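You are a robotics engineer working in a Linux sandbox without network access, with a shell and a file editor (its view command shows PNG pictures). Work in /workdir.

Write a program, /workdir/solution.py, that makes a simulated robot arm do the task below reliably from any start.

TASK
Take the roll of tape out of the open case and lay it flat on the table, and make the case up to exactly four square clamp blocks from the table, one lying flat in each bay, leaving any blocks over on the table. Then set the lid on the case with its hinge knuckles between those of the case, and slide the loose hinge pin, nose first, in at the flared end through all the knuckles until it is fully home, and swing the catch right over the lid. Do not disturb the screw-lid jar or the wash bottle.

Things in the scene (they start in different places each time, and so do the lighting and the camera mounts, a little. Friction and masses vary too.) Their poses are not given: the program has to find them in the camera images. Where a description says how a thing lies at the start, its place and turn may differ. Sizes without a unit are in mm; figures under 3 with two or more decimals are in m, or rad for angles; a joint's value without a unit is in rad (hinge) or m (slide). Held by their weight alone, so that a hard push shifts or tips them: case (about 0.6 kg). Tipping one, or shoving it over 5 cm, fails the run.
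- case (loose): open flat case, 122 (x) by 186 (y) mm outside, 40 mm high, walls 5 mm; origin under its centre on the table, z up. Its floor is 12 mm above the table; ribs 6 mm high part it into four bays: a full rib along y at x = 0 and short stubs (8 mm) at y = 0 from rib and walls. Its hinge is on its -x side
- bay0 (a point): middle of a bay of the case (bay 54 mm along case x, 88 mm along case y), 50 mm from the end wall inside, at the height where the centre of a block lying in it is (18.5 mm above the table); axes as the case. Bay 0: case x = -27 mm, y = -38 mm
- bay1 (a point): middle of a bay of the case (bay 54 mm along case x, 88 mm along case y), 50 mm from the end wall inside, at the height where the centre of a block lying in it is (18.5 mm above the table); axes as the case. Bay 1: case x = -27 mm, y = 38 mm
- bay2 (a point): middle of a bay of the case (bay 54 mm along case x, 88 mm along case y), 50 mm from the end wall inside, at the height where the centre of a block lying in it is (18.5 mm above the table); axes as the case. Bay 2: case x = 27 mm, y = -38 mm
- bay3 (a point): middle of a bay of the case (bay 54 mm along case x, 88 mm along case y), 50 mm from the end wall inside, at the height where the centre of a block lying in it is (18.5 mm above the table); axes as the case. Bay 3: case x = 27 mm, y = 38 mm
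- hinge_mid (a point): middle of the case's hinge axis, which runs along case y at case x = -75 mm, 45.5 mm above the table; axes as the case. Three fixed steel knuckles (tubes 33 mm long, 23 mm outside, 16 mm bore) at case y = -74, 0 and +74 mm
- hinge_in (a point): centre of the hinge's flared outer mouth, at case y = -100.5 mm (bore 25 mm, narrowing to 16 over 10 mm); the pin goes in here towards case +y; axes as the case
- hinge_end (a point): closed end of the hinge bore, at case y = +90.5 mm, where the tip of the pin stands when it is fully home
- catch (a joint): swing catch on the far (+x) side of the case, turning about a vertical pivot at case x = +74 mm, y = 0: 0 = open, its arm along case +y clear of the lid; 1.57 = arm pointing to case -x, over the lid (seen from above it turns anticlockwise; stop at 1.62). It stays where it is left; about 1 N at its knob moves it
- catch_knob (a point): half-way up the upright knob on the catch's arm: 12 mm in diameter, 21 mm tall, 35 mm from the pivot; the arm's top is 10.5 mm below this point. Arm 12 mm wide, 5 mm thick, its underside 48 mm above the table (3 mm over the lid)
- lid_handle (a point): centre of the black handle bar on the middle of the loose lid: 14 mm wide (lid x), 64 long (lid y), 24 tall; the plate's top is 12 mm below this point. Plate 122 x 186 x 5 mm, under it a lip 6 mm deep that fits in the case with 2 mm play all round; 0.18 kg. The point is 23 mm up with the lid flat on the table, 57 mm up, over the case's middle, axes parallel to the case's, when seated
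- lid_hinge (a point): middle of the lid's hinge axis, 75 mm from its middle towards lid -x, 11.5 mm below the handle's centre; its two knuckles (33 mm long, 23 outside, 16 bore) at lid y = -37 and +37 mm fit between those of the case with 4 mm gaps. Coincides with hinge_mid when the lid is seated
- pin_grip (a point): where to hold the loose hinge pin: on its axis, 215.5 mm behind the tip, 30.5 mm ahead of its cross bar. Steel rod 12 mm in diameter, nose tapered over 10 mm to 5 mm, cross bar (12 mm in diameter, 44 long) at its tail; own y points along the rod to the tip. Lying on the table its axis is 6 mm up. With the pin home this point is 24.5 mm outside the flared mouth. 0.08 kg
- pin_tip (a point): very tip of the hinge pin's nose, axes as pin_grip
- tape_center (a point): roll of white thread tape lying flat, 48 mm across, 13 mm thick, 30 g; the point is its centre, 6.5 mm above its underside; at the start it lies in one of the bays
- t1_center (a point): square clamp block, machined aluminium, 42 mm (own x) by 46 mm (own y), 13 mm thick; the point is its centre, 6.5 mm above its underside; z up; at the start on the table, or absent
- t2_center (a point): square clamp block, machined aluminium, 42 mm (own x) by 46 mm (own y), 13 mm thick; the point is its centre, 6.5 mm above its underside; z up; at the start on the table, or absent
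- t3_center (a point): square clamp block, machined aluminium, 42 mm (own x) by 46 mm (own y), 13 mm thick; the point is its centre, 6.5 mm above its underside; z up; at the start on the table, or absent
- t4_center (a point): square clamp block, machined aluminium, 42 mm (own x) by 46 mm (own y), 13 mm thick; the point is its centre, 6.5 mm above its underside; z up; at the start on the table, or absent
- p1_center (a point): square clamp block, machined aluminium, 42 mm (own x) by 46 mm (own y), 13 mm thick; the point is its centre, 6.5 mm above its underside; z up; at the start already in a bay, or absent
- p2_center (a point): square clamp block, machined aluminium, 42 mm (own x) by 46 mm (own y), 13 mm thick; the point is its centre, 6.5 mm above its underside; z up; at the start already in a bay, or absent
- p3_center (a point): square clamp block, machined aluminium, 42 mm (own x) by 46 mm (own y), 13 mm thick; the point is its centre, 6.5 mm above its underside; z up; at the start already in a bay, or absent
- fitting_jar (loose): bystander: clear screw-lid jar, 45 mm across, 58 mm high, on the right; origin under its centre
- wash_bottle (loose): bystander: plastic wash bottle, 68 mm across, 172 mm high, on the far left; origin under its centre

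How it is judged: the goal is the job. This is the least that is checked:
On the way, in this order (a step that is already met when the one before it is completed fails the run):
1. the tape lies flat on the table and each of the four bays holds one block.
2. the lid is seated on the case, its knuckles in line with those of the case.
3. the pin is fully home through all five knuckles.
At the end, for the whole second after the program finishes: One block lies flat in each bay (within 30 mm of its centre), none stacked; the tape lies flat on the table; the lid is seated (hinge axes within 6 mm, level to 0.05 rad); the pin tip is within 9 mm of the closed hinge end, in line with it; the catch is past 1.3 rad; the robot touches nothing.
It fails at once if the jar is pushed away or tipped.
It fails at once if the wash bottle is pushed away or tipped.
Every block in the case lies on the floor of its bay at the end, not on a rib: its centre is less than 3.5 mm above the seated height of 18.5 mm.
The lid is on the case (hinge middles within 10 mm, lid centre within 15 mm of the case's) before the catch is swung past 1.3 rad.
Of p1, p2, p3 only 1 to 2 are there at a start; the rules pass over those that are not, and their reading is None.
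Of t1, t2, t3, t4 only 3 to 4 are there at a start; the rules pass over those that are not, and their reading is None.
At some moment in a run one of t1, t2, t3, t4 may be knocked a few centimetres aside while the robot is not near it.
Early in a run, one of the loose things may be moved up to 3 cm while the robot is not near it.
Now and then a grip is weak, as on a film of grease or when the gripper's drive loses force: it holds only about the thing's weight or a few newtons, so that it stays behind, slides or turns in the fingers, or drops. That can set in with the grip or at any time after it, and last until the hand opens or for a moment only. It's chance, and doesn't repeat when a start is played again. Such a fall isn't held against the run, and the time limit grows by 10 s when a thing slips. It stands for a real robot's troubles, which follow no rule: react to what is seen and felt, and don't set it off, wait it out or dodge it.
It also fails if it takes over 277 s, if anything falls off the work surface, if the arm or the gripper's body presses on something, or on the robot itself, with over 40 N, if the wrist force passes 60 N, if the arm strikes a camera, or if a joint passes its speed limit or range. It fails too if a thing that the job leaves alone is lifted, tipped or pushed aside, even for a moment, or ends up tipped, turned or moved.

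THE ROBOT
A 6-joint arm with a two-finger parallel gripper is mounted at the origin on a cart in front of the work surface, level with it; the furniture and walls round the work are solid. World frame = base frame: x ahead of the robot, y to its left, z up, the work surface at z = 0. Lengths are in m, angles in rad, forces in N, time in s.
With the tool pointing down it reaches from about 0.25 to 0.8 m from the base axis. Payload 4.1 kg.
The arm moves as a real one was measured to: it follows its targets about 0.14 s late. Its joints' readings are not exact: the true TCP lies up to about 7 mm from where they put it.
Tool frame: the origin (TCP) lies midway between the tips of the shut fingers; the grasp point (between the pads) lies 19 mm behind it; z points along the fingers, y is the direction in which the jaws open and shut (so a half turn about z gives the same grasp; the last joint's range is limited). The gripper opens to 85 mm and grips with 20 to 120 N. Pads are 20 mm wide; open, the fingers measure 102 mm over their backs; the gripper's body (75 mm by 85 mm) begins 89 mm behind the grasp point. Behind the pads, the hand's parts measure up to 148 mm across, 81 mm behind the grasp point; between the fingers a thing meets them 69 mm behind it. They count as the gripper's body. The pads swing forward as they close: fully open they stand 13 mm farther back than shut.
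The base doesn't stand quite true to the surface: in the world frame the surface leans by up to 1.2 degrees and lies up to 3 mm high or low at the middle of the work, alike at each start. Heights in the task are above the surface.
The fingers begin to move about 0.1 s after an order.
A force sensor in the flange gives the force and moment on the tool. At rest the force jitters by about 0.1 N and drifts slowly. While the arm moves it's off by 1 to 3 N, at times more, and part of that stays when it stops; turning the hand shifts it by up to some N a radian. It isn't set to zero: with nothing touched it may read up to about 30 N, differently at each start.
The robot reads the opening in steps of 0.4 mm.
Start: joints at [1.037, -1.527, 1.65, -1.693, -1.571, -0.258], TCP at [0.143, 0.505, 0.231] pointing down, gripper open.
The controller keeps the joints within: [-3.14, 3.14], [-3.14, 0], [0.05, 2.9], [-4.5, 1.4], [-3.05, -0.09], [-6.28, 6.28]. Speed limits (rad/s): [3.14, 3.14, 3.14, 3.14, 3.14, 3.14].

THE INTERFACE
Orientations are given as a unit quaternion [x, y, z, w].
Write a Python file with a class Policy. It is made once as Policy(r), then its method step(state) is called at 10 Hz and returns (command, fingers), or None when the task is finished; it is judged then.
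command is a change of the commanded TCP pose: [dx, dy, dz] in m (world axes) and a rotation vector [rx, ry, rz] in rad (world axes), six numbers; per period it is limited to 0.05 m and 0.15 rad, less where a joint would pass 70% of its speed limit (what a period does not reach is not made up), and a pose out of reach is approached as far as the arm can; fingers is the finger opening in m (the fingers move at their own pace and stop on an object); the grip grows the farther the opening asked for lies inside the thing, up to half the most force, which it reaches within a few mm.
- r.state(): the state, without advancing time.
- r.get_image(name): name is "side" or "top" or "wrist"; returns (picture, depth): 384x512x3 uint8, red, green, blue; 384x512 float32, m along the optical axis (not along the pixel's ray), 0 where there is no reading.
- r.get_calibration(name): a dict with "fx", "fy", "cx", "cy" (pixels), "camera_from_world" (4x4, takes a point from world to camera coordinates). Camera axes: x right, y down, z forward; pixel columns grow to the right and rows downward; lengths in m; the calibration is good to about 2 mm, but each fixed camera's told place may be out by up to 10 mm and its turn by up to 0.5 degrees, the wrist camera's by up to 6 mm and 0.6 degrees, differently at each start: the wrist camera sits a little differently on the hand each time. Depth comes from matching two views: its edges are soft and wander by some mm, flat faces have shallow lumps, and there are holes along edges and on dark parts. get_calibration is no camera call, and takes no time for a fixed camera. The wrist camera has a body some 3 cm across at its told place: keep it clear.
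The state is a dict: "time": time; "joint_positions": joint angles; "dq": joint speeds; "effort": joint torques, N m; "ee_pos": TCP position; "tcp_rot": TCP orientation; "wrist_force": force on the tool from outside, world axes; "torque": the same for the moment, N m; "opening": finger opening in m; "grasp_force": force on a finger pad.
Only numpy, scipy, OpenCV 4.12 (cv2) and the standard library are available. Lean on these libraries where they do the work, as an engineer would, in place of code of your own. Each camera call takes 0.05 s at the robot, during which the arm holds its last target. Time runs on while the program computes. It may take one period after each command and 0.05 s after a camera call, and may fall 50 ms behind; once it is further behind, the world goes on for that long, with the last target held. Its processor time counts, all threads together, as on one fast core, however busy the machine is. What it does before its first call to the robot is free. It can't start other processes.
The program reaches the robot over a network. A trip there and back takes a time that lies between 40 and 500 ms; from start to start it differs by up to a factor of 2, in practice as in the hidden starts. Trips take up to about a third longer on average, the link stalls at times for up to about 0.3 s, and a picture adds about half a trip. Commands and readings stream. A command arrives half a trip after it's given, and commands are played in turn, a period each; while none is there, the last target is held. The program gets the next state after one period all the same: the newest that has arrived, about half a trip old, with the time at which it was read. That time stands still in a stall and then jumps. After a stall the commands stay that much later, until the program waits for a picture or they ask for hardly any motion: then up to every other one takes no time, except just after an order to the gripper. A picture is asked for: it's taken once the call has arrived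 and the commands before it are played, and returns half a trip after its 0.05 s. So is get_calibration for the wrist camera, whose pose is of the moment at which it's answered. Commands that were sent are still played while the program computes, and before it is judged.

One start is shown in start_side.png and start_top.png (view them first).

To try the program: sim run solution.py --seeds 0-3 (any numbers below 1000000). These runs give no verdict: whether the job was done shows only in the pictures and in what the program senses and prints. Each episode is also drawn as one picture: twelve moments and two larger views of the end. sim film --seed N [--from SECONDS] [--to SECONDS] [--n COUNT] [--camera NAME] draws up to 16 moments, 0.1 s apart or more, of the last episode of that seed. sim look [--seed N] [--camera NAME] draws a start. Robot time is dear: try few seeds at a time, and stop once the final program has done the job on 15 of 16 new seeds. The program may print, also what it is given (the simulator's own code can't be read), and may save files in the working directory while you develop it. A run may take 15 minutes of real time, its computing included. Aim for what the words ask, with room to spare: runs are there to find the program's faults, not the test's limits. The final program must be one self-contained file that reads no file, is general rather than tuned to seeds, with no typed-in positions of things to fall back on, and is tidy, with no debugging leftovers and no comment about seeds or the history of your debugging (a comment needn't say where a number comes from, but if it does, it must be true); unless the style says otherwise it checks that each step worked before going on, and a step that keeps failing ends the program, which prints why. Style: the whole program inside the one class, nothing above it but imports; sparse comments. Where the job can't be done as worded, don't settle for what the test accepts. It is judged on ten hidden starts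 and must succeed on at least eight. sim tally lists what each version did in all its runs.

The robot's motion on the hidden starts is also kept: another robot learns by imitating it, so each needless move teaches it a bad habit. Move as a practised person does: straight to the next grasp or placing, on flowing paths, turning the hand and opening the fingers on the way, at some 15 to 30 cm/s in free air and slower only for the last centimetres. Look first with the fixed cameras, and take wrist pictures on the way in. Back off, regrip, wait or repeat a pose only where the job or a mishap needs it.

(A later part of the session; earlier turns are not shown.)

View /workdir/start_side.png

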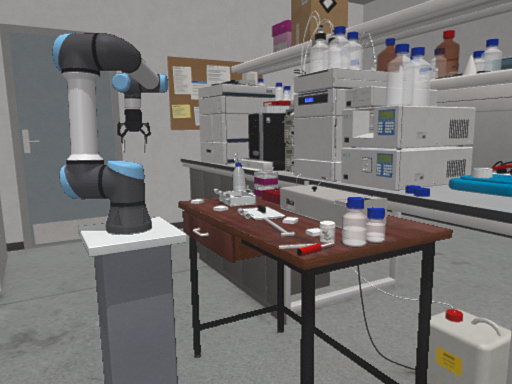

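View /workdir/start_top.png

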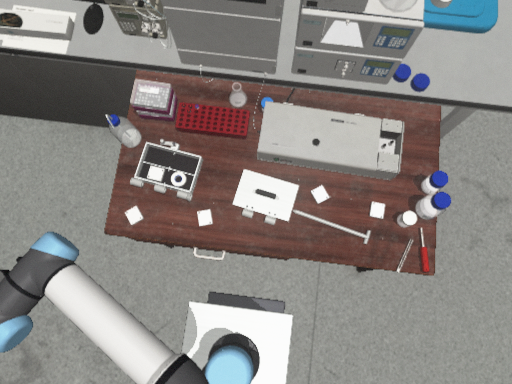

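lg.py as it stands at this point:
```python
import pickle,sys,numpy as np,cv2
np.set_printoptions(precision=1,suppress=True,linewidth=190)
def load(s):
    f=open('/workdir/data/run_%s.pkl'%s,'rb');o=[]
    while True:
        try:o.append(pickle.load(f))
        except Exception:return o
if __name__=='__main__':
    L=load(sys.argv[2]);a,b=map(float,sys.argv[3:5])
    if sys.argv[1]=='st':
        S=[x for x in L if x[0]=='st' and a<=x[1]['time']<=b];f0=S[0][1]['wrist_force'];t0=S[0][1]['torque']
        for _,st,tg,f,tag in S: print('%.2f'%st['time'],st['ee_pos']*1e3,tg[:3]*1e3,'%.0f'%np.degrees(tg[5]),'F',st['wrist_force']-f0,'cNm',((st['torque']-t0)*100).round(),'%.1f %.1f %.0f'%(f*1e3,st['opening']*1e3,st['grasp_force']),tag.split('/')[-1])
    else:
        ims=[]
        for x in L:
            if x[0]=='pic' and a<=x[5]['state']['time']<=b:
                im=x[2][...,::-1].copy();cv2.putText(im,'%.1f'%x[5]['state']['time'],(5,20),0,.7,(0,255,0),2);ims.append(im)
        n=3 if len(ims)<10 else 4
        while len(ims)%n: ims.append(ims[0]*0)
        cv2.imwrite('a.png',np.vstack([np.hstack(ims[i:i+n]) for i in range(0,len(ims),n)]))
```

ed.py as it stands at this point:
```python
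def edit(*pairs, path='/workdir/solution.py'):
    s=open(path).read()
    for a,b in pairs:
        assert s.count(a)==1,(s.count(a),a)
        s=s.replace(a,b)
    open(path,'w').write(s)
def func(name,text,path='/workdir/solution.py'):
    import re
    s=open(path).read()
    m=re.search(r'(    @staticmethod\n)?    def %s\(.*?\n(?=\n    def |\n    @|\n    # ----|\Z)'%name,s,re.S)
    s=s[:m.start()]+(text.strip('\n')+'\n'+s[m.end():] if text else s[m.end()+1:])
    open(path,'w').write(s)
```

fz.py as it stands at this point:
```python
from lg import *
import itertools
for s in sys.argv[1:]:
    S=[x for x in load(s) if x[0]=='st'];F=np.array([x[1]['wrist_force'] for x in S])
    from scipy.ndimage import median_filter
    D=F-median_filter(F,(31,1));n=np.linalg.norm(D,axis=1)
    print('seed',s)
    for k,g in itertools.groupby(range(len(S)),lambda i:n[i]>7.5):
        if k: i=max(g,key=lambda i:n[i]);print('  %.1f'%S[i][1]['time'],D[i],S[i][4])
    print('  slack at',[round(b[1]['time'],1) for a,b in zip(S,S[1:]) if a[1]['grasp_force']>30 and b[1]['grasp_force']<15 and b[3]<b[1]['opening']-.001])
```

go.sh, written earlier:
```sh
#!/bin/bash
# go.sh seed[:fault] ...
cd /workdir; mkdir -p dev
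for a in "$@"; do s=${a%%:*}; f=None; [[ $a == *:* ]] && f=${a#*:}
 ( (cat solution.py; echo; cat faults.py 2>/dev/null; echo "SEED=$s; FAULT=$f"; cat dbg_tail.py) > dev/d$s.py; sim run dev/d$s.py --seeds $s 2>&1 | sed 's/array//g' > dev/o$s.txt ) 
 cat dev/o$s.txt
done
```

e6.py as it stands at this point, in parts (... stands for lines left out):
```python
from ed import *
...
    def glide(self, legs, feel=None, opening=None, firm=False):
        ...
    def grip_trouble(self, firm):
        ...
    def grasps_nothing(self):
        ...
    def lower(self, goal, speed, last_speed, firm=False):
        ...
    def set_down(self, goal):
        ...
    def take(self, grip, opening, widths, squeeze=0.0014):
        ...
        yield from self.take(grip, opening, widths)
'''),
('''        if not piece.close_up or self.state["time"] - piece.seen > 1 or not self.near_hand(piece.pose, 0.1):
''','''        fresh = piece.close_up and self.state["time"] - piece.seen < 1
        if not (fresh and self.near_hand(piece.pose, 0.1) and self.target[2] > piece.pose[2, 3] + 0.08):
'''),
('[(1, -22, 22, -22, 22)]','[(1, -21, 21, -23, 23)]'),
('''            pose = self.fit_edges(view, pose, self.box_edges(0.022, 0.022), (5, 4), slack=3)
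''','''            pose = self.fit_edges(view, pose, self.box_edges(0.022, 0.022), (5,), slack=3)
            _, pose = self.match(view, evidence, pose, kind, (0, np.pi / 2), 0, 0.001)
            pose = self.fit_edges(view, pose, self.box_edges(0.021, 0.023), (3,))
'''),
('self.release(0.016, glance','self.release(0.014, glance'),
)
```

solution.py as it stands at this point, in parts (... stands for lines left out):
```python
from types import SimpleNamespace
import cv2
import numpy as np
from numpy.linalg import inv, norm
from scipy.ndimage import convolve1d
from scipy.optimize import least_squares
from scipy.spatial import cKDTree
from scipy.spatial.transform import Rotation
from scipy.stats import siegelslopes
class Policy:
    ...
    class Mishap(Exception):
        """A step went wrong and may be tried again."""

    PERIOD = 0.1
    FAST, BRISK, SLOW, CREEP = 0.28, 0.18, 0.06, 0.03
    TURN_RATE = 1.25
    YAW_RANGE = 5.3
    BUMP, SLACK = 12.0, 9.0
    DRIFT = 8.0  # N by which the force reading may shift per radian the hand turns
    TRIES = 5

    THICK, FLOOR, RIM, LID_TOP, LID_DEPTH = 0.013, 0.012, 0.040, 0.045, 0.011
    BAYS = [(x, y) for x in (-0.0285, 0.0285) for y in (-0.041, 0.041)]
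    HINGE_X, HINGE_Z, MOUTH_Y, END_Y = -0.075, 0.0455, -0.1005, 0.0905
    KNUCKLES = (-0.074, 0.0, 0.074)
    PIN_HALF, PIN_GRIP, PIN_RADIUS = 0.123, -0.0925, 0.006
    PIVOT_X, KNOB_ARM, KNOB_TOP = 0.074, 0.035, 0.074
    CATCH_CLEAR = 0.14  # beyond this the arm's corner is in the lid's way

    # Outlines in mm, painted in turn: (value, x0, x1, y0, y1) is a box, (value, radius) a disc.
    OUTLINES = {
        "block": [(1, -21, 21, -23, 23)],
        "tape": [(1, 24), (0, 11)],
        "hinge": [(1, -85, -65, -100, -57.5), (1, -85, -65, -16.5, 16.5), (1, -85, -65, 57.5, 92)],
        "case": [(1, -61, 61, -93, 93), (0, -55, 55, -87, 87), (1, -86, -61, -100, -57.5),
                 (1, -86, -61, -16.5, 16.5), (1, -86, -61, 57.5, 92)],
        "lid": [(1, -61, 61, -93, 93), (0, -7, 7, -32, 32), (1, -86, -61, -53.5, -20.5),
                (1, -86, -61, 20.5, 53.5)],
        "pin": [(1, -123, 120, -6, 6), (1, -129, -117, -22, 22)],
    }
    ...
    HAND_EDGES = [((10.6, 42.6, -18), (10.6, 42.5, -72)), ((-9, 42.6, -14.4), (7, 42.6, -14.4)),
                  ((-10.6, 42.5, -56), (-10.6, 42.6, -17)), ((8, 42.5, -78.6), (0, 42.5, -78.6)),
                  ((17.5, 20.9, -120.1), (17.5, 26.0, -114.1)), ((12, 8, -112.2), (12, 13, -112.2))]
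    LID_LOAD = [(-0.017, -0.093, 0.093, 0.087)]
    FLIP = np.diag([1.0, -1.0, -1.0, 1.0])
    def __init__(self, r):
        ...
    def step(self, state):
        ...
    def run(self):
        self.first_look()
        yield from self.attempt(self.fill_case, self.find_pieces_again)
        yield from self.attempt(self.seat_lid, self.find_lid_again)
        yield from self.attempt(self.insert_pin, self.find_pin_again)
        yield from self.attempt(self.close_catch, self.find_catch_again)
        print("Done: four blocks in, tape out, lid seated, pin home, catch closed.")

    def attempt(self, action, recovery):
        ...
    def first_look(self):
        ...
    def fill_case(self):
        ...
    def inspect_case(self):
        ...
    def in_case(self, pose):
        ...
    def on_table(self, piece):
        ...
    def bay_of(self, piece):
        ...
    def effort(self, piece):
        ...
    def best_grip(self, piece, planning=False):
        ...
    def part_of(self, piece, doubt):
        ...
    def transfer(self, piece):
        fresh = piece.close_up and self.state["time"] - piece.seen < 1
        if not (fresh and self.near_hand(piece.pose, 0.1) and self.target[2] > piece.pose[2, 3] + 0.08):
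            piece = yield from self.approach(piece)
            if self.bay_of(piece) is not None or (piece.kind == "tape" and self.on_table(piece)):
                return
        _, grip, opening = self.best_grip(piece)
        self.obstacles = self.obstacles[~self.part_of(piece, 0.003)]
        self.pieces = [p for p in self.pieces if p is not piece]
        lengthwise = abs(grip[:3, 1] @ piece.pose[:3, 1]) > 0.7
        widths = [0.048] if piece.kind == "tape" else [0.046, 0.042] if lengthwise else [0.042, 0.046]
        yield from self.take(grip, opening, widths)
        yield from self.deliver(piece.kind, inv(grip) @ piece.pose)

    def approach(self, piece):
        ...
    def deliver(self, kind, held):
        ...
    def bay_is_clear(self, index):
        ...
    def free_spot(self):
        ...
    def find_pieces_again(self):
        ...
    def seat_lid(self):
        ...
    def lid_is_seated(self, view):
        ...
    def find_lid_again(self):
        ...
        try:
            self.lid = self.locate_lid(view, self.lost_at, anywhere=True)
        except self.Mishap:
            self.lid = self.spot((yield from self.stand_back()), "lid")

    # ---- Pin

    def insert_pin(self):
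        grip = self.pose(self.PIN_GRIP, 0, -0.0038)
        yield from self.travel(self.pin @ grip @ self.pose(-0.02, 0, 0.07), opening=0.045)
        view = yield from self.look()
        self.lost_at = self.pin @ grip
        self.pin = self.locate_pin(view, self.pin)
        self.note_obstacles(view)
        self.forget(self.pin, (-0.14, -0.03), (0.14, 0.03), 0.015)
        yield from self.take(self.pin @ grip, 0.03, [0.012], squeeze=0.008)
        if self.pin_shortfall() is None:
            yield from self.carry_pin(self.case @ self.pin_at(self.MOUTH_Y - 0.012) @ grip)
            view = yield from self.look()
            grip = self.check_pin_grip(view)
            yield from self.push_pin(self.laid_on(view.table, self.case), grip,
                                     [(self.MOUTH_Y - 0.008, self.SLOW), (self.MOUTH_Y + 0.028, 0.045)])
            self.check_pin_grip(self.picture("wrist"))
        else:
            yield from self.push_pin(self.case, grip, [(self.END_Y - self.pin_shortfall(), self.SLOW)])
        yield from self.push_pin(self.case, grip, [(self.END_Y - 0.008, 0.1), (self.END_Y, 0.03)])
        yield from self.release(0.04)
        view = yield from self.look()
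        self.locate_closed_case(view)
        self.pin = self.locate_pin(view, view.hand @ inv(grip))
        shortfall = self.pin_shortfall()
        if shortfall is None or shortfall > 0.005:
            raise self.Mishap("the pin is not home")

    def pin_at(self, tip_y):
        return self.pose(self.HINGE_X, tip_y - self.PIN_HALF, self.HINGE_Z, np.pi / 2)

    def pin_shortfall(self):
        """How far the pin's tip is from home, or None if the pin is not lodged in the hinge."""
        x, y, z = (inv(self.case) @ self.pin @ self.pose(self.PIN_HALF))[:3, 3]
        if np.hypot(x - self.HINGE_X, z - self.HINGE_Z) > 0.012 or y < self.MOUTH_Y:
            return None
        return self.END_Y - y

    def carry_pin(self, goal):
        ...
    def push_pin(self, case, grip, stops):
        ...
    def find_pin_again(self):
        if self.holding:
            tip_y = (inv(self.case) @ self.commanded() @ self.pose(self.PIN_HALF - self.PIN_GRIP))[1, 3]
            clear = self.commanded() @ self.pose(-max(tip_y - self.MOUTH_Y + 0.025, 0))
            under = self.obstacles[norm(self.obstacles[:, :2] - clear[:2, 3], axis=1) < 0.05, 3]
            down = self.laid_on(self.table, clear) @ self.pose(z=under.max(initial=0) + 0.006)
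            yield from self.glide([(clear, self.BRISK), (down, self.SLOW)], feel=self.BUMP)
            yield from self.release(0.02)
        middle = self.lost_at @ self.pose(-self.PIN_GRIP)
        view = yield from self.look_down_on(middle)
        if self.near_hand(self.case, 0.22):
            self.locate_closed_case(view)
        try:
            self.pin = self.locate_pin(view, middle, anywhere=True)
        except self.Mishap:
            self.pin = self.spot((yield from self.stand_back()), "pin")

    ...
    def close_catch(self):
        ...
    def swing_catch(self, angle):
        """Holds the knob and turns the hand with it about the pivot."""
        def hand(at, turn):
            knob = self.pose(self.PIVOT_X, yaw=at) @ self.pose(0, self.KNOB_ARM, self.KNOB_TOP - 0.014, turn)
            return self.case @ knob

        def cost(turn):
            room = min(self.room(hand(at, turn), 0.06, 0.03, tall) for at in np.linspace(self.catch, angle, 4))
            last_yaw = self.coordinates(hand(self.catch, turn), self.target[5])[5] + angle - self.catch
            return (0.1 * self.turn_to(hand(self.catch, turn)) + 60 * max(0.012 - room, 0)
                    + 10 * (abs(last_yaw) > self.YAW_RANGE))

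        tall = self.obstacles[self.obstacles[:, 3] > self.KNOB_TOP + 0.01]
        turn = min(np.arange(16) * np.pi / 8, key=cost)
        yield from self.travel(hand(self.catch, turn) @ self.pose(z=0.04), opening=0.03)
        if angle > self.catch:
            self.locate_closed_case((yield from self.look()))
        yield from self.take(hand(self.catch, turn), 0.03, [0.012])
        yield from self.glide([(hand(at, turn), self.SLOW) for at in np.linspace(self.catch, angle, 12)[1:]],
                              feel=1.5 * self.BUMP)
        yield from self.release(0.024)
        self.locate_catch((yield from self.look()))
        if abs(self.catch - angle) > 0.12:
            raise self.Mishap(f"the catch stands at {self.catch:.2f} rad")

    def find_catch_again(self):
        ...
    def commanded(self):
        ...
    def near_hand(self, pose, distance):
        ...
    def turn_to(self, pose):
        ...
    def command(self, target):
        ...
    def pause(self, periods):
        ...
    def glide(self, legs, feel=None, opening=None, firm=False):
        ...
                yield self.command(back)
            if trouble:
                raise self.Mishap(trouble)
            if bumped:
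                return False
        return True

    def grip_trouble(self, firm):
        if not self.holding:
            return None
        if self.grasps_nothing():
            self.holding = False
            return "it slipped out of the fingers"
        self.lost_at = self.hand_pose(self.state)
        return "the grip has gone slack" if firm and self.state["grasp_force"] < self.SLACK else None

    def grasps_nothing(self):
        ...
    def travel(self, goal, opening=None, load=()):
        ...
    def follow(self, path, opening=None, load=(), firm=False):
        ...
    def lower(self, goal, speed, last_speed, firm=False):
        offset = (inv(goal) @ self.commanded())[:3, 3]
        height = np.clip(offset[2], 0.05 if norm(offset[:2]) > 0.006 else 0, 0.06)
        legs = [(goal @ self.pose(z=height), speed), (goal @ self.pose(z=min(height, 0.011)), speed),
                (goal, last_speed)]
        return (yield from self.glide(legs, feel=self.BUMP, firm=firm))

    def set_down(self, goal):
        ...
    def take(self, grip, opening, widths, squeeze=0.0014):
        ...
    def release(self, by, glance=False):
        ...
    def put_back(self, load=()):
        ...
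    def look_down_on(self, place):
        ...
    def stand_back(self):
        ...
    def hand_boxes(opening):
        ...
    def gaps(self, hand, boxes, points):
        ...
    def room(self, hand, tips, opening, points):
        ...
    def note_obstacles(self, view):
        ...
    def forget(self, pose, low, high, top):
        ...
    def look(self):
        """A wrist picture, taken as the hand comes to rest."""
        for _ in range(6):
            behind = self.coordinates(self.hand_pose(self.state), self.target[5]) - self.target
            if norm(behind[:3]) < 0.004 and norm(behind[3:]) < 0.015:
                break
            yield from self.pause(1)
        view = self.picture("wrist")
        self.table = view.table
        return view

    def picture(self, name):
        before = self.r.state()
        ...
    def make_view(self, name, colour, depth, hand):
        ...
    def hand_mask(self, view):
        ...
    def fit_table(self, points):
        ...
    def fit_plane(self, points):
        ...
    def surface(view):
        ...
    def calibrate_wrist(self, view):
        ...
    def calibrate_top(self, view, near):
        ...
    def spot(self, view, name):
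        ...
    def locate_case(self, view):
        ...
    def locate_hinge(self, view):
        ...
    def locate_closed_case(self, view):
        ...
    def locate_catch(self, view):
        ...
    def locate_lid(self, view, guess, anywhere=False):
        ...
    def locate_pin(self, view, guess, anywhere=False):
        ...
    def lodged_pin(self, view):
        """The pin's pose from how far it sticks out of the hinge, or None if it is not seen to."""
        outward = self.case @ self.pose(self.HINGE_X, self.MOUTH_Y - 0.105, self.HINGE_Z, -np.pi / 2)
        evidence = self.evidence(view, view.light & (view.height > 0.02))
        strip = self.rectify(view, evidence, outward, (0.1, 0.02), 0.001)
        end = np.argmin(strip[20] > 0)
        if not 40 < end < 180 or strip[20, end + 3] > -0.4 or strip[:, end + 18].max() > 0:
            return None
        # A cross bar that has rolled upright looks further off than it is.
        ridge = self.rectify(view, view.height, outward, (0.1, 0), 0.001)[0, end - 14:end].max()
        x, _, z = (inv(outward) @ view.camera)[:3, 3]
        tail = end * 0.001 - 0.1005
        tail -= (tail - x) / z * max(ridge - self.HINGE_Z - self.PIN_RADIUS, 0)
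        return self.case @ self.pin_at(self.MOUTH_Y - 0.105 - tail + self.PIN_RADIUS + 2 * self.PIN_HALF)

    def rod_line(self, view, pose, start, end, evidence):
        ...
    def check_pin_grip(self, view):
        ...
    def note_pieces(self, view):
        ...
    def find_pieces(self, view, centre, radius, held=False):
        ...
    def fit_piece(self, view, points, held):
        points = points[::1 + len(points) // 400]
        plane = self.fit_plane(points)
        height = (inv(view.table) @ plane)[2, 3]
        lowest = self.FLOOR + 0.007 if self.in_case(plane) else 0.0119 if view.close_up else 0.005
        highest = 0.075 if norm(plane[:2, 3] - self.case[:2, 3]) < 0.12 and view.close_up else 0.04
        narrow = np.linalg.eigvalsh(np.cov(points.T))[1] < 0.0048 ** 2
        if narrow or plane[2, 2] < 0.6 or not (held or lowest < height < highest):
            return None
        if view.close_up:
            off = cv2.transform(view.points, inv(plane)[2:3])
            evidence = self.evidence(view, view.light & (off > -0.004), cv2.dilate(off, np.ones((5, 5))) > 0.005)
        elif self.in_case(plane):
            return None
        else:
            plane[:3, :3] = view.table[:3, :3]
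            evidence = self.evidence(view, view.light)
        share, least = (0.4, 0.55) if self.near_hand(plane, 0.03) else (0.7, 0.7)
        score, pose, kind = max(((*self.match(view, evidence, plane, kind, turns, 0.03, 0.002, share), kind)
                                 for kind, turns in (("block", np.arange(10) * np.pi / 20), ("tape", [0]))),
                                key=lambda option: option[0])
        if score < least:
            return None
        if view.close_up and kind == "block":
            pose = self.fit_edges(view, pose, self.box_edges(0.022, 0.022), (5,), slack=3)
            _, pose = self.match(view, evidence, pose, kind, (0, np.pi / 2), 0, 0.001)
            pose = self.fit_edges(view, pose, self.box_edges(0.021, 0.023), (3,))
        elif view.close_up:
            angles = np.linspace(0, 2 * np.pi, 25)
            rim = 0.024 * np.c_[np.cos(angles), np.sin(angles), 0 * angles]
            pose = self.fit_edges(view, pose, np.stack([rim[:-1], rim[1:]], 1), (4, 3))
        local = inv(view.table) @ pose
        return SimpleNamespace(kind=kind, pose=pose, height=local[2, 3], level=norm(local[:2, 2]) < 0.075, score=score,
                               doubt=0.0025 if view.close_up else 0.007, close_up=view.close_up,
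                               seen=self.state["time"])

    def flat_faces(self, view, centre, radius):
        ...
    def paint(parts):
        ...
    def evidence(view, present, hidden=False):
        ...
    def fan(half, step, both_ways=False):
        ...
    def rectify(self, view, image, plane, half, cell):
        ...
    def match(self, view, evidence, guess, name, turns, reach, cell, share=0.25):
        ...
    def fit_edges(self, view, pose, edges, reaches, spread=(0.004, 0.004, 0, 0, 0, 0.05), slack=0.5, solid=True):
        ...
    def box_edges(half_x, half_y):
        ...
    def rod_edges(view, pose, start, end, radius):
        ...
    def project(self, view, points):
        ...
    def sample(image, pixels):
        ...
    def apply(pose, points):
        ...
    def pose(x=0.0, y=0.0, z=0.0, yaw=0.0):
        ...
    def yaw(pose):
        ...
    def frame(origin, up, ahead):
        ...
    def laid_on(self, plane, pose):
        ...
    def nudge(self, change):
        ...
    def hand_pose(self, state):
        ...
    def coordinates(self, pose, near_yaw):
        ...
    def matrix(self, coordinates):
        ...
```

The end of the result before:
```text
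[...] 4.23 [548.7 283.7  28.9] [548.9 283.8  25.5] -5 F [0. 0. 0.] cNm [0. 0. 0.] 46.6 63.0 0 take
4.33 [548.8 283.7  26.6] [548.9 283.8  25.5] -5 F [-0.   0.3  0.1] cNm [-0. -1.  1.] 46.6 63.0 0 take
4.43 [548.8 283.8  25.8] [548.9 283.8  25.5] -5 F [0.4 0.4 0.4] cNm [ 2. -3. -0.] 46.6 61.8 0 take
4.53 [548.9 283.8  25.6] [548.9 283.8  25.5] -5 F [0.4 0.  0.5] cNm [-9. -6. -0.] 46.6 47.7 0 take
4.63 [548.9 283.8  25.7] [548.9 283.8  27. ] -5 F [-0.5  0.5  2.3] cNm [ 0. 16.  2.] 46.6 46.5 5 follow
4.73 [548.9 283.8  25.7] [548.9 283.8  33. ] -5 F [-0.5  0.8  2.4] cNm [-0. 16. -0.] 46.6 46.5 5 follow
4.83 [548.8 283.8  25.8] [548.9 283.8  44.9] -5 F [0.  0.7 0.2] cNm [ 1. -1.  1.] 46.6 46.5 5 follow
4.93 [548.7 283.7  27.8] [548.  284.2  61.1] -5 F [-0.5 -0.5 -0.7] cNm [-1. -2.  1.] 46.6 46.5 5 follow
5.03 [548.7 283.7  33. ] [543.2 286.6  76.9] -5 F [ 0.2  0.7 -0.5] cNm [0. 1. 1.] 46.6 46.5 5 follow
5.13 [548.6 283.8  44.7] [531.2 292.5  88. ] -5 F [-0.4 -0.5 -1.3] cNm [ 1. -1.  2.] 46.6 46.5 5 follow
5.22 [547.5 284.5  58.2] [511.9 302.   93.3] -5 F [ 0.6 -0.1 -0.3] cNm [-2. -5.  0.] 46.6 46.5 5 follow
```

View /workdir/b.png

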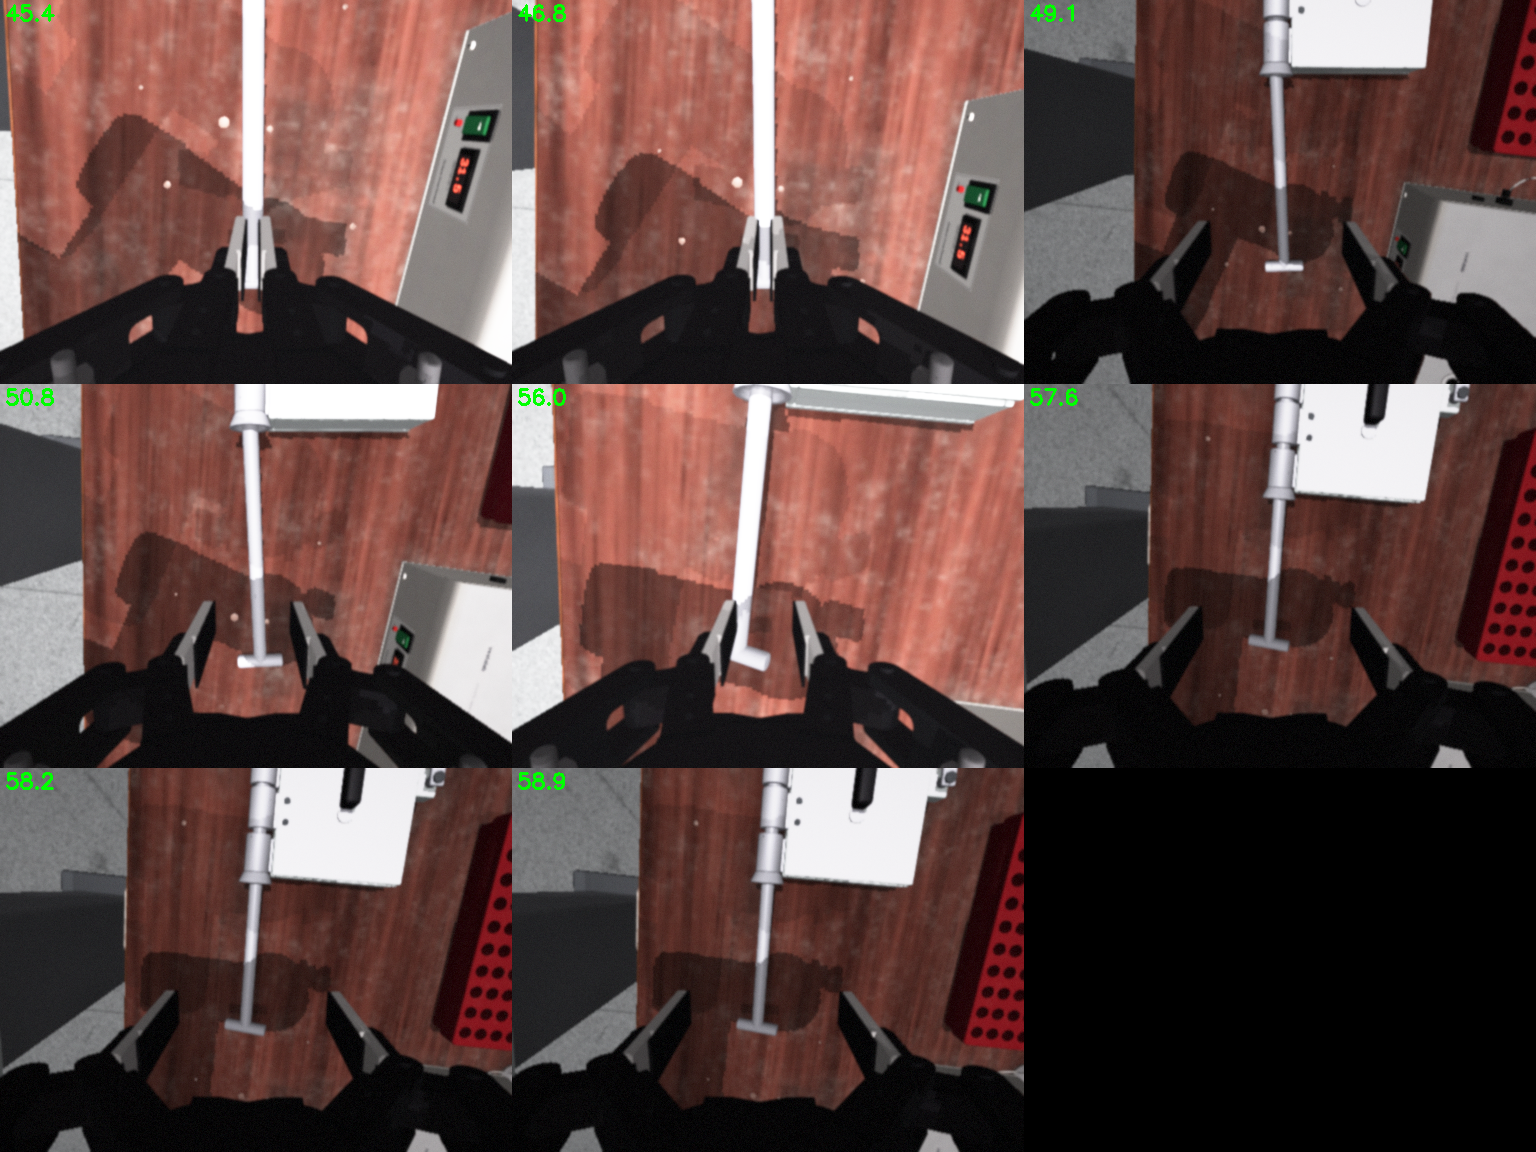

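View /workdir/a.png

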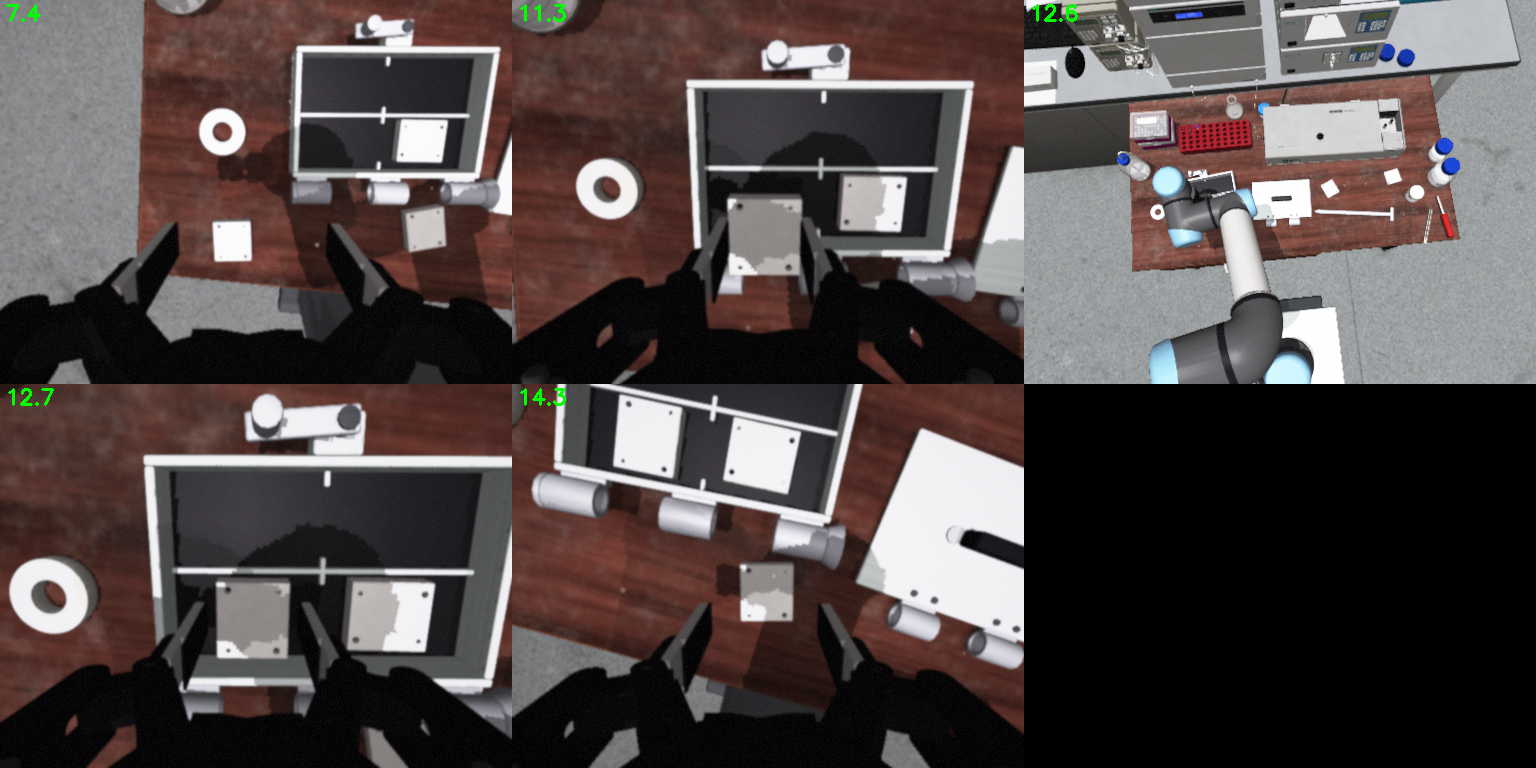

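```bash
cd /workdir; cat > pz.py <<'E'
from lg import *
import itertools
np.set_printoptions(precision=0,linewidth=250)
for s in sys.argv[1:]:
    S=[x for x in load(s) if x[0]=='st']
    for k,g in itertools.groupby(S,lambda x:'push_pin' in x[4]):
        if not k: continue
        g=list(g);y=g[-1][2][5];R=np.array([[np.cos(y),np.sin(y),0],[-np.sin(y),np.cos(y),0],[0,0,1]])
        F=np.array([R@(x[1]['wrist_force']-g[1][1]['wrist_force']) for x in g]);M=np.array([R@(x[1]['torque']-g[1][1]['torque']) for x in g])
        print('seed',s,'%.1f'%g[0][1]['time'])
        for n,a in (('Fx',F[:,0]*10),('Fz',F[:,2]*10),('My',M[:,1]*100),('Mz',M[:,2]*100)): print('  ',n,''.join('%4d'%v for v in a))
E
python3 pz.py 0 1 2 4 5 6 7 8
```

```text
seed 0 43.8
   Fx    2   0  -3  -2  11   0  -9  -4   5   2  -3 -13  -8   5   0  -3  -4   1  -7   0  -2  -3  12   0   1   4  -2  14  -5   0   6   1   1  -6  -4  -1
   Fz    2   0   0  -5  -3   1   1  -9  -5  -9   6   7   2  -3   1   1   1  -2  -1   2   8 -15 -13   0   1   6   3   8   2  13   2  14  13   8  10  18
   My   -7   0   0   1   2   0   3   3   0   2  11  20   7   6   7  10   9  11  10   7   4   4   4   7   4   4   5   4   3   0   1   0   0   2   1   3
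   Mz   -1   0  -1  -1  -1  -1  -2  -1  -2  -1   6  14  17  16  15  17  17  17  17  14  11  12  10  11   9   7   7   6   5   7   3   4   5   6   5   6
seed 1 51.0
   Fx    5   0   2  -4  -5   0  -9   0  -5  -5  -6 -20   8  -5  -1  -2   0   1 -11 -12  -7   5  -9   4  -7 -12   1 -13   4   0  -7  -9  -1  -4  -1  -4
   Fz    0   0   1   0   1   0  11  -6  -5   0   1  -8  -5   2  -5  -3  -4  -2 -11  -1  -6 -12 -15 -13 -16 -12  -5 -10  -5  -6  -1  -9 -14  -7  -9  -9
   My   -1   0   2   2   4   4   1   1   2   2  16  74  11  10  12  14  16  24  28  26  28  27  28  25  32  22  22  21  21  19  18  17  11  14  13  12
   Mz    0   0   0   0  -2   0  -1  -1  -2   0   8  11  19  17  17  17  20  25  22  23  23  20  19  17  19  23  18  17  15  15  12  12  17  12  11  10
seed 2 44.9
   Fx   -5   0   0   2  -4 -11  -6   5 -11  -8   2   0  -3   4  -3  -3  -7  -3  -2   2  -7 -12  -6  -1  -5 -13   5 -11 -16  -7  -6  -1  -7   4   1  -5
   Fz    1   0  -1  -1  -7  -1   1   0  -5   0   3  -1 -11   2  -7  -5  -5   0 -12 -12  -6   3   4  -2   8   9   1   2   8  -3  14  15  15   7  10  20
   My   -7   0   0   1   2   2   2   2   0   0   0   9   2   3   3   4   7  10   7   6   2   3   2   2   0   1  -1   0   0   0   0   1   1   2   4   6
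   Mz   -1   0   0   0  -1  -1   0   1   0  -2   0   9  13  16  13  12  13  14  11   9   6   7   4   5   3   3   3   4   4   4   4   8   8   8   8   9
seed 4 42.9
   Fx    8   0  -1   0  -2   1   0  -4  -2  10  -1  -5   1   6   0   0  -3  -3  -2  -2  -1   4   0 -14  -3  -5   4   2  -6  -9  -7   0   4   5   7   1
   Fz    4   0   1   3   8   7  -3  -7   3   2  12   2   5   8   9   5   2  -4   0   7  11   3   2   5   6   9   9  20   9  15  10  21  26  29  27  27
   My  -11   0   0   0   1   0   0   0   0  -1   2   8   2   1   3   7   8  10  11   8   4   3   2   4   2   1   0  -2  -1   0   0   0   0   1   2   3
   Mz    0   0   0   0   0   0   0   0   0   0   4  13  18  15  16  16  17  18  17  15  11  11  11   8   8   6   5   6   6   6   9   9  10  12  12  11
seed 5 51.5
   Fx    0   0  -2  -2   0  -2 -11  -6   0 -12 -13  -6  -7  -4  -5  -8  -9 -15   0  -3   1 -16 -10 -10 -10  -4 -14  -7 -15 -13  -2  -2  -6 -10  -2 -18
   Fz   -7   0   0   0   0   3   1  -8   2   3  -6  -1   2  -2   0   5   5   5  14  -6   7   1   1   1   1   8   9   8  -4   8  12  15  33  26  16  26
   My   -3   0  -1   0   3   1   3   0   2   4  14   4   6   0   2   4   7   9   8   5   3   4   2   2   2  -4  10   3   1  -3  -2  -4   2   4   4   6
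   Mz    0   0  -1   0   1   1   3   5   6  10  19  25  25  21  22  24  24  24  22  21  20  17  18  18  18  12  16  18  15  11  14  13  16  18  20  20
seed 6 74.0
   Fx    0   0   0   0   0 -11  -1   0  -3   8  -2 -29   0  -3   0   3   2  -1   2 -13  11  -2  -3   6  -2  -9  -9   7 -11  -3   9   5  -3   8  10   0
   Fz   -4   0  -1  -8   2  -3  -4  -3   0   5  -2  -3  -4  -5  -5  -3  -9  -3   3  -4  -2  -7   4   3  -4  -5  -7   3   0   0   4  -3 -11  -5  -4  -4
   My   -8   0   0   2   2   5   2   1   1   0   9  75   3   2   3   4   6   9   6   7   4   3   2   1   3   4   1   1   3   0  -1   1   0   0  -3  -1
   Mz   -1   0   0   0   1  -2  -2  -1  -1   0   8  11  18  18  15  17  17  19  15  12  10   8  10   9   7   3   5   5   1   0   1   0   0   1   1   0
seed 7 43.0
   Fx   -3   0  -5  -3  -3  -2  -2  -7  -9  -3  -8 -12 -10
   Fz   -3   0  -1   0   0 -10  -8   2  -8 -12  -2 -10   6
   My   -3   0   1   3   3  -1   6   5   2   1   0   7  -5
   Mz    0   0   0   0   0   0   0   0   0  -1   0   7   0
seed 7 50.9
   Fx   -4   0   0   0  -4  -3  -1  -8 -12 -13 -10  -7  -8 -12  -6  -9  -7 -12   2  -4  -6   3   5 -13 -16 -18   3   2  -4   1  -2  -7  -1  -6  -2 -12
   Fz   -2   0   0  -5  -5   2  -4  -4   1  11  -6 -12   0   0  -6 -11 -10  -7  -2 -16   0   1  -1   3 -11  -2   0  -4  -7   6 -22  -5 -19 -12 -17 -23
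   My    0   0   0   1   3   2   1   2   3  14  24  30   7   4   6   8  11  14  13  10   9  10   9  10   9   8   8  10   8  10  13  12  12  11  11  11
   Mz    1   0   0   0   0   0   0   0   3  18  31  37  27  27  26  27  28  29  29  28  26  26  26  25  20  18  18  17  15  15  12  11  10   8   7   6
seed 8 45.3
   Fx   -5   0   4   2   4  -2  -8   0  -4  -7 -12 -19   8   5   0  -2  -8 -13  -5   2 -10  -3
   Fz    4   0   4   0   8  12   2  -1  -5  -2  -3  -4  13   2  -1   0  12   0  11  11   4   2
   My   -9   0   1   2   8  13  14  14  14  12  25  80  20  18  20  23  26  18   9   8   5   7
   Mz    0   0   0   0   0   1   1   0   1   3  16  19  26  26  26  25  26  11   0   0   1   0
seed 8 52.7
   Fx   -2   0  -9  -6  -8 -10   3  -2  -5  -4 -14 -23 -32 -23 -25 -28 -26 -26 -30 -36 -27 -25 -29 -32 -38 -25 -24 -24
   Fz    0   0 -51 -63 -70 -78 -69 -50 -64 -63 -58 -60 -46 -50 -50 -43 -36 -47 -60 -56 -44 -39 -44 -42 -50 -50 -48 -51
   My    2   0  44  47  43  42  32  28  43  41  41  36  40  47  44 108  78  90  93  91  81 108  99  95  89  89  85  86
   Mz    0   0  -5  -3  -2   0   4   0  -5  -3   2   6  10  15  19  19   5  -6 -16 -23 -25 -31 -35 -33 -35 -30 -29 -27
```

```bash
cd /workdir; cat > e7.py <<'E'
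from ed import *
func('glide','''
    def glide(self, legs, opening=None, firm=False, blocked=None):
        """Flows through (pose, speed) legs. Stops and returns False once blocked() is true."""
        points, times = [self.target], [0.0]
        for goal, speed in legs:
            point = self.coordinates(goal, points[-1][5]) if goal.ndim == 2 else goal
            change = point - points[-1]
            times.append(times[-1] + max(norm(change[:3]) / speed, norm(change[3:]) / self.TURN_RATE, 1e-6))
            points.append(point)
        count = int(np.ceil(times[-1] / self.PERIOD))
        clock = np.arange(-1, count + 3) * times[-1] / count
        path = np.column_stack([np.interp(clock, times, column) for column in np.transpose(points)])
        path = convolve1d(path, np.array([1, 3, 4, 3, 1]) / 12, axis=0, mode="nearest")
        for moment, target in zip(clock, path):
            if opening is not None and moment >= times[1]:
                self.fingers = opening
            yield self.command(target)
            trouble = self.grip_trouble(firm)
            halted = blocked is not None and (trouble or blocked())
            if halted:
                here = self.coordinates(self.hand_pose(self.state), target[5])
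                yield self.command(here - 0.2 * (target - here))
            if trouble:
                raise self.Mishap(trouble)
            if halted:
                return False
        return True

    def bump_guard(self):
        rest, yaw = self.state["wrist_force"].copy(), self.target[5]
        return lambda: norm(self.state["wrist_force"] - rest) > self.BUMP + self.DRIFT * abs(self.target[5] - yaw)

    def jam_guard(self):
        """The case slides under some 3 N, which shows more clearly in the moment than in the force."""
        rest, moments = self.state["torque"].copy(), [0.0]

        def jammed():
            moments.append((self.state["torque"] - rest) @ self.commanded()[:3, 1])
            return min(moments[-2:]) > self.JAM

        return jammed
''')
func('insert_pin','''
    def insert_pin(self):
        grip = self.pose(self.PIN_GRIP, 0, -0.0038)
        yield from self.travel(self.pin @ grip @ self.pose(-0.02, 0, 0.07), opening=0.045)
        view = yield from self.look()
        self.lost_at = self.pin @ grip
        self.pin = self.locate_pin(view, self.pin)
        self.note_obstacles(view)
        self.forget(self.pin, (-0.14, -0.03), (0.14, 0.03), 0.015)
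        yield from self.take(self.pin @ grip, 0.03, [0.012], squeeze=0.008)
        shortfall = self.pin_shortfall()
        if shortfall is None:
            yield from self.carry_pin(self.case @ self.pin_at(self.MOUTH_Y - 0.012) @ grip)
            view = yield from self.look()
            grip = self.check_pin_grip(view)
            jammed = self.jam_guard()
            yield from self.push_pin(self.laid_on(view.table, self.case), grip,
                                     [(self.MOUTH_Y - 0.008, self.SLOW), (self.MOUTH_Y + 0.022, 0.04)])
            self.check_pin_grip(self.picture("wrist"))
        else:
            tip_y = max(self.END_Y - shortfall - 0.005, self.MOUTH_Y + 0.012)
            yield from self.push_pin(self.case, grip, [(tip_y, self.SLOW)])
            jammed = self.jam_guard()
        yield from self.push_pin(self.case, grip, [(self.END_Y - 0.006, 0.075), (self.END_Y, self.CREEP)], jammed)
        yield from self.release(0.042)
        view = yield from self.look()
        if self.near_hand(self.case, 0.2):
            self.locate_closed_case(view)
        self.pin = self.locate_pin(view, view.hand @ inv(grip))
        shortfall = self.pin_shortfall()
        if shortfall is None or shortfall > 0.005:
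            raise self.Mishap("the pin is not home")
''')
func('push_pin','''
    def push_pin(self, case, grip, stops, blocked=None):
        yield from self.glide([(case @ self.pin_at(y) @ grip, speed) for y, speed in stops], blocked=blocked)
''')
edit(('(down, self.SLOW)], feel=self.BUMP)','(down, self.SLOW)], blocked=self.bump_guard())'),
('feel=1.5 * self.BUMP)','blocked=self.bump_guard())'),
('self.glide(legs, feel=self.BUMP, firm=firm)','self.glide(legs, firm=firm, blocked=self.bump_guard())'),
('BUMP, SLACK = 12.0, 9.0','BUMP, SLACK, JAM = 12.0, 8.0, 0.45'),('TRIES = 5','TRIES = 6'),
('widths = [0.048]','widths = [0.0468]'),
('''        "block": [(1, -21, 21, -23, 23)],
''','''        "block": [(1, -22, 22, -22, 22)],
        "oblong": [(1, -21, 21, -23, 23)],
'''),
('''(0.022, 0.022), (5,), slack=3)
            _, pose = self.match(view, evidence, pose, kind,''','''(0.022, 0.022), (5, 4), slack=3)
            _, pose = self.match(view, evidence, pose, "oblong",'''),
('''        x, _, z = (inv(outward) @ view.camera)[:3, 3]
''','''        if ridge < self.HINGE_Z - 0.003:
            return None
        # A cross bar that has rolled upright looks further off than it is.
        x, _, z = (inv(outward) @ view.camera)[:3, 3]
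'''),
('''        # A cross bar that has rolled upright looks further off than it is.
        ridge''','        ridge'),
('''        view = self.picture("wrist")
        self.table = view.table
''','''        view = self.picture("wrist")
        self.table = view.table
        trouble = self.grip_trouble()
        if trouble:
            raise self.Mishap(trouble)
'''),('def grip_trouble(self, firm):','def grip_trouble(self, firm=False):'),
('''                if count:
''','''                if count:
                    self.holding &= not self.grasps_nothing()
'''),
)
E
python3 e7.py
./go.sh "8:faults(('transfer',2,.85,.008,2),('transfer',4,.85,.008,2),('lid',1,1.4,.008,3),('pin',1,3.3,.016,3))" "9:faults(('transfer',1,.3,.008,2),('transfer',3,.8,.008,2),('transfer',5,.9,.008,2),('lid',1,1.25,.008,3),('pin',1,.3,.0078,30))"  | grep -v -E " (case|took|closed) "; python3 fz.py 8 9
```

```text
seed 8: ran (69.13 s, 0.39 s of it while the program computed)
  peaks (forces smoothed over 0.04 s; joint_speed as a share of its limit): {'wrist_N': 6.46, 'joint_speed': 0.54}
  printed:
    3.0 catch now 0.08
    3.0 pieces b0.92[-25.3 -38.6  24.9   0.4   0.2  -0.9] t0.99[-28.4  37.8  24.9  -0.1  -0.1  -6.2] 2
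    6.2 held [('tape', ([ 0.3,  0.1, 11.4, -0.1, -0.2, -7.7]))]
    7.7 pieces t0.98[-30.2 169.9  14.1   0.    0.1  -6.7] 1
    9.0 pieces b0.91[-137.6  158.6   14.6    0.5   -0.2   91.6] 2
    11.3 INJECT transfer
    12.4 s, fill_case: it slipped out of the fingers
    13.8 pieces 4
    15.3 pieces b0.90[-126.5  -61.6   12.4    0.4    0.2  101. ] 3
    18.6 held [('block', ([-0.4,  0.2, 11.4,  0. , -0.2, 89.7]))]
    20.0 pieces b0.82[ 28.4 -41.   24.8  -0.4  -0.2  90. ] 1
    22.3 pieces b0.92[ -58.7 -391.3   11.    -0.    -0.4  108.3] 2
    24.6 INJECT transfer
    25.1 s, fill_case: it slipped out of the fingers
    26.6 pieces b0.91[ -11.8 -229.1   22.8   -0.2   -0.1  106.7] 4
    30.8 held [('block', ([ 1.6,  1.6, 11.3,  0.1, -0. , 87.1]))]
    32.2 pieces b0.76[25.8 40.9 24.8 -0.1 -0.1 92.9] 2
    34.4 lid/case [ -59.4 -232.3    9.6   -0.1    0.3   -8.4] hand/lid [-3.8 10.7 83.6  0.4  0.4 89.9] 0.95
    37.2 INJECT lid
    38.0 s, seat_lid: it slipped out of the fingers
    39.1 lid/case [ -3.7 -15.3  53.9  -5.9  12.3   1.5] hand/lid [-23.8 -37.1 109.1   5.6 -12.4  88.5] 0.81
    40.2 lid/case [ -3.8 -14.8  54.3  -5.7  12.2   1.1] hand/lid [ 0.2 -0.4 80.6 -0.1 -0.  90.3] 0.79
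    42.9 lid/case [-0.3 -0.  79.6 -0.   0.1  0. ] hand/lid [ 0.1 -0.1  6.2  0.   0.  90. ] 0.93
    42.9 hinge d [ 0.8 -1.3 -0.2  0.1  0.   0.1] 0.87
    44.3 lid/case [-0.3  0.  44.9 -0.   0.1  0.1] hand/lid [ 0.4 -0.1  7.1  0.  -0.  89.9] 0.7
    44.3 hinge d [-0.3  0.2 -0.1 -0.  -0.  -0. ] 0.81
    47.2 pin/home [-415.4   79.4  -41.3    0.6    0.4  -13.8] 0.98
    50.5 hand/pin [-92.5  -0.1  -3.4   0.   -0.5   0. ]
    51.9 hand/pin [-92.5  -0.2  -3.   -0.   -0.2  -0.5]
    52.1 INJECT pin
    52.8 s, insert_pin: it slipped out of the fingers
    54.1 pin/home [-163.    -1.   -20.8    0.8   -8.9    2.4] 0.98
    56.0 pin/home [-162.4    0.6  -21.8    0.8   -9.1    2.4] 0.98
    62.0 lid/case [-1.6 -0.  44.1 -0.2  0.2 -0.1] hand/lid [ -73.2 -125.1   -2.9    0.2   -0.2   90.1] 0.7
    62.0 pin/home [-0.5 -0.   0.   0.  -0.   0. ] 0.7
    63.7 lid/case [ 2.3 -0.6 45.9  0.2 -0.1  0.3] hand/lid [69.8 35.  53.8 -0.2  0.1 92.8] 0.66
    67.0 catch now 1.57
    Done: four blocks in, tape out, lid seated, pin home, catch closed.
seed 8 drawn, picture: /workdir/pics/film_34_8.png
1 run
seed 9: ran (88.65 s, 0.57 s of it while the program computed)
  peaks (forces smoothed over 0.04 s; joint_speed as a share of its limit): {'wrist_N': 6.23, 'joint_speed': 0.48}
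  printed:
    2.7 catch now 0.24
    2.7 pieces b0.91[-28.5  37.5  25.    0.    0.3  -1.5] t0.96[-26.2 -35.4  24.9   0.4  -0.4  -6.5] 3
    4.8 INJECT transfer
    5.3 s, fill_case: it slipped out of the fingers
    6.8 pieces t0.97[-26.6 -34.3  25.   -0.4   0.1  -6.1] 3
    10.4 held [('tape', ([-0.2, -0.2, 11. , -0.1, -0.2, -6.3]))]
    11.9 pieces t0.98[-150.1  -40.1   13.    -0.1   -0.1   -6.1] 2
    13.4 pieces b0.92[-109.1 -162.2   12.1   -0.4   -0.2    6.4] 2
    15.7 INJECT transfer
    16.4 s, fill_case: it slipped out of the fingers
    17.8 pieces 3
    19.1 pieces b0.88[ 27.2 -33.3  27.8   0.3   6.6  68.4] 1
    21.9 held [('block', ([ 0.8,  0. , 11.1, -2.5,  6.1, 90. ]))]
    23.4 pieces b0.87[ 28.2 -41.2  24.8   0.3  -0.1  89.7] 1
    26.1 pieces b0.89[ -17.4 -513.2   11.3   -0.3    0.3   95.6] 2
    28.5 INJECT transfer
    29.0 s, fill_case: it slipped out of the fingers
    30.5 pieces b0.92[ -19.4 -335.    23.2   -0.9    0.6   92.5] 2
    35.5 held [('block', ([-2.5, -0.2, 10.9,  0.4, -0. , -0.1]))]
    37.1 pieces b0.89[ 28.2 -41.1  24.7  -0.   -0.1  90. ] b0.79[-28.5 -41.1  24.6  -0.1  -0.    0.1] 3
    39.9 pieces b0.91[ -79.4 -542.7   11.1   -0.1    0.4   75.7] 1
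    44.6 held [('block', ([-0.1, -0.1, 11.5,  0.1,  0.3, 89.9]))]
    46.1 pieces b0.82[28.4 40.9 24.4 -0.1 -0.1 90.1] 2
    49.5 catch now -0.00
    51.6 lid/case [ -15.5 -283.     9.4   -0.3    0.3  -39.6] hand/lid [-10.9   8.2  83.5   0.2   0.5  89.3] 0.94
    54.3 INJECT lid
    54.9 s, seat_lid: it slipped out of the fingers
    56.3 lid/case [  13.5 -158.5   33.7   13.7    1.6  -26.9] hand/lid [-46.7  37.6 123.8 -11.8  -7.5 114. ] 0.29
    57.6 lid/case [  12.3 -159.1   32.6   13.5    1.5  -26.8] hand/lid [ 0.3  1.6 82.7 -0.1  0.1 90.3] 0.91
    61.2 lid/case [-0.5 -0.5 79.4  0.1  0.  -0. ] hand/lid [ 0.4  0.2  6.7 -0.   0.  90. ] 0.93
    61.2 hinge d [ 0.5 -1.6  0.7 -0.   0.  -1.3] 0.93
    62.7 lid/case [-0.2  0.1 43.7 -0.   0.   0. ] hand/lid [ 0.5  0.1  8.7  0.   0.  90. ] 0.71
    62.7 hinge d [-0.3  0.3 -1.3 -0.   0.   0.1] 0.8
    66.0 pin/home [-569.5   37.4  -41.     0.6    0.4   37.6] 0.97
    68.0 INJECT pin
    68.4 s, insert_pin: the grip has gone slack
    71.7 pin/home [-454.4   26.9  -41.1    0.5    0.4   26. ] 0.98
    73.0 pin/home [-453.5   27.7  -41.3    0.5    0.4   25.9] 0.97
    76.4 hand/pin [-92.5   0.1  -3.    0.   -0.3   0.1]
    77.9 hand/pin [-92.5   0.1  -3.5  -0.   -0.7  -0.4]
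    81.2 lid/case [-1.   0.4 44.  -0.1  0.1 -0.3] hand/lid [ -73.4 -125.8   -2.     0.5   -0.1   90.5] 0.64
    81.2 pin/home [-1.5  0.   0.   0.   0.  -0. ] 0.64
    83.0 lid/case [ 2.2 -1.2 45.8  0.1 -0.1  0.2] hand/lid [71.7 35.6 53.9 -0.1  0.1 89.6] 0.62
    83.0 catch now 0.06
    86.4 catch now 1.55
    Done: four blocks in, tape out, lid seated, pin home, catch closed.
seed 9 drawn, picture: /workdir/pics/film_35_9.png
1 run
seed 8
  4.7 [-2.3 -0.1  8.4] /transfer/follow
  slack at [52.3]
seed 9
  slack at [68.3]
```

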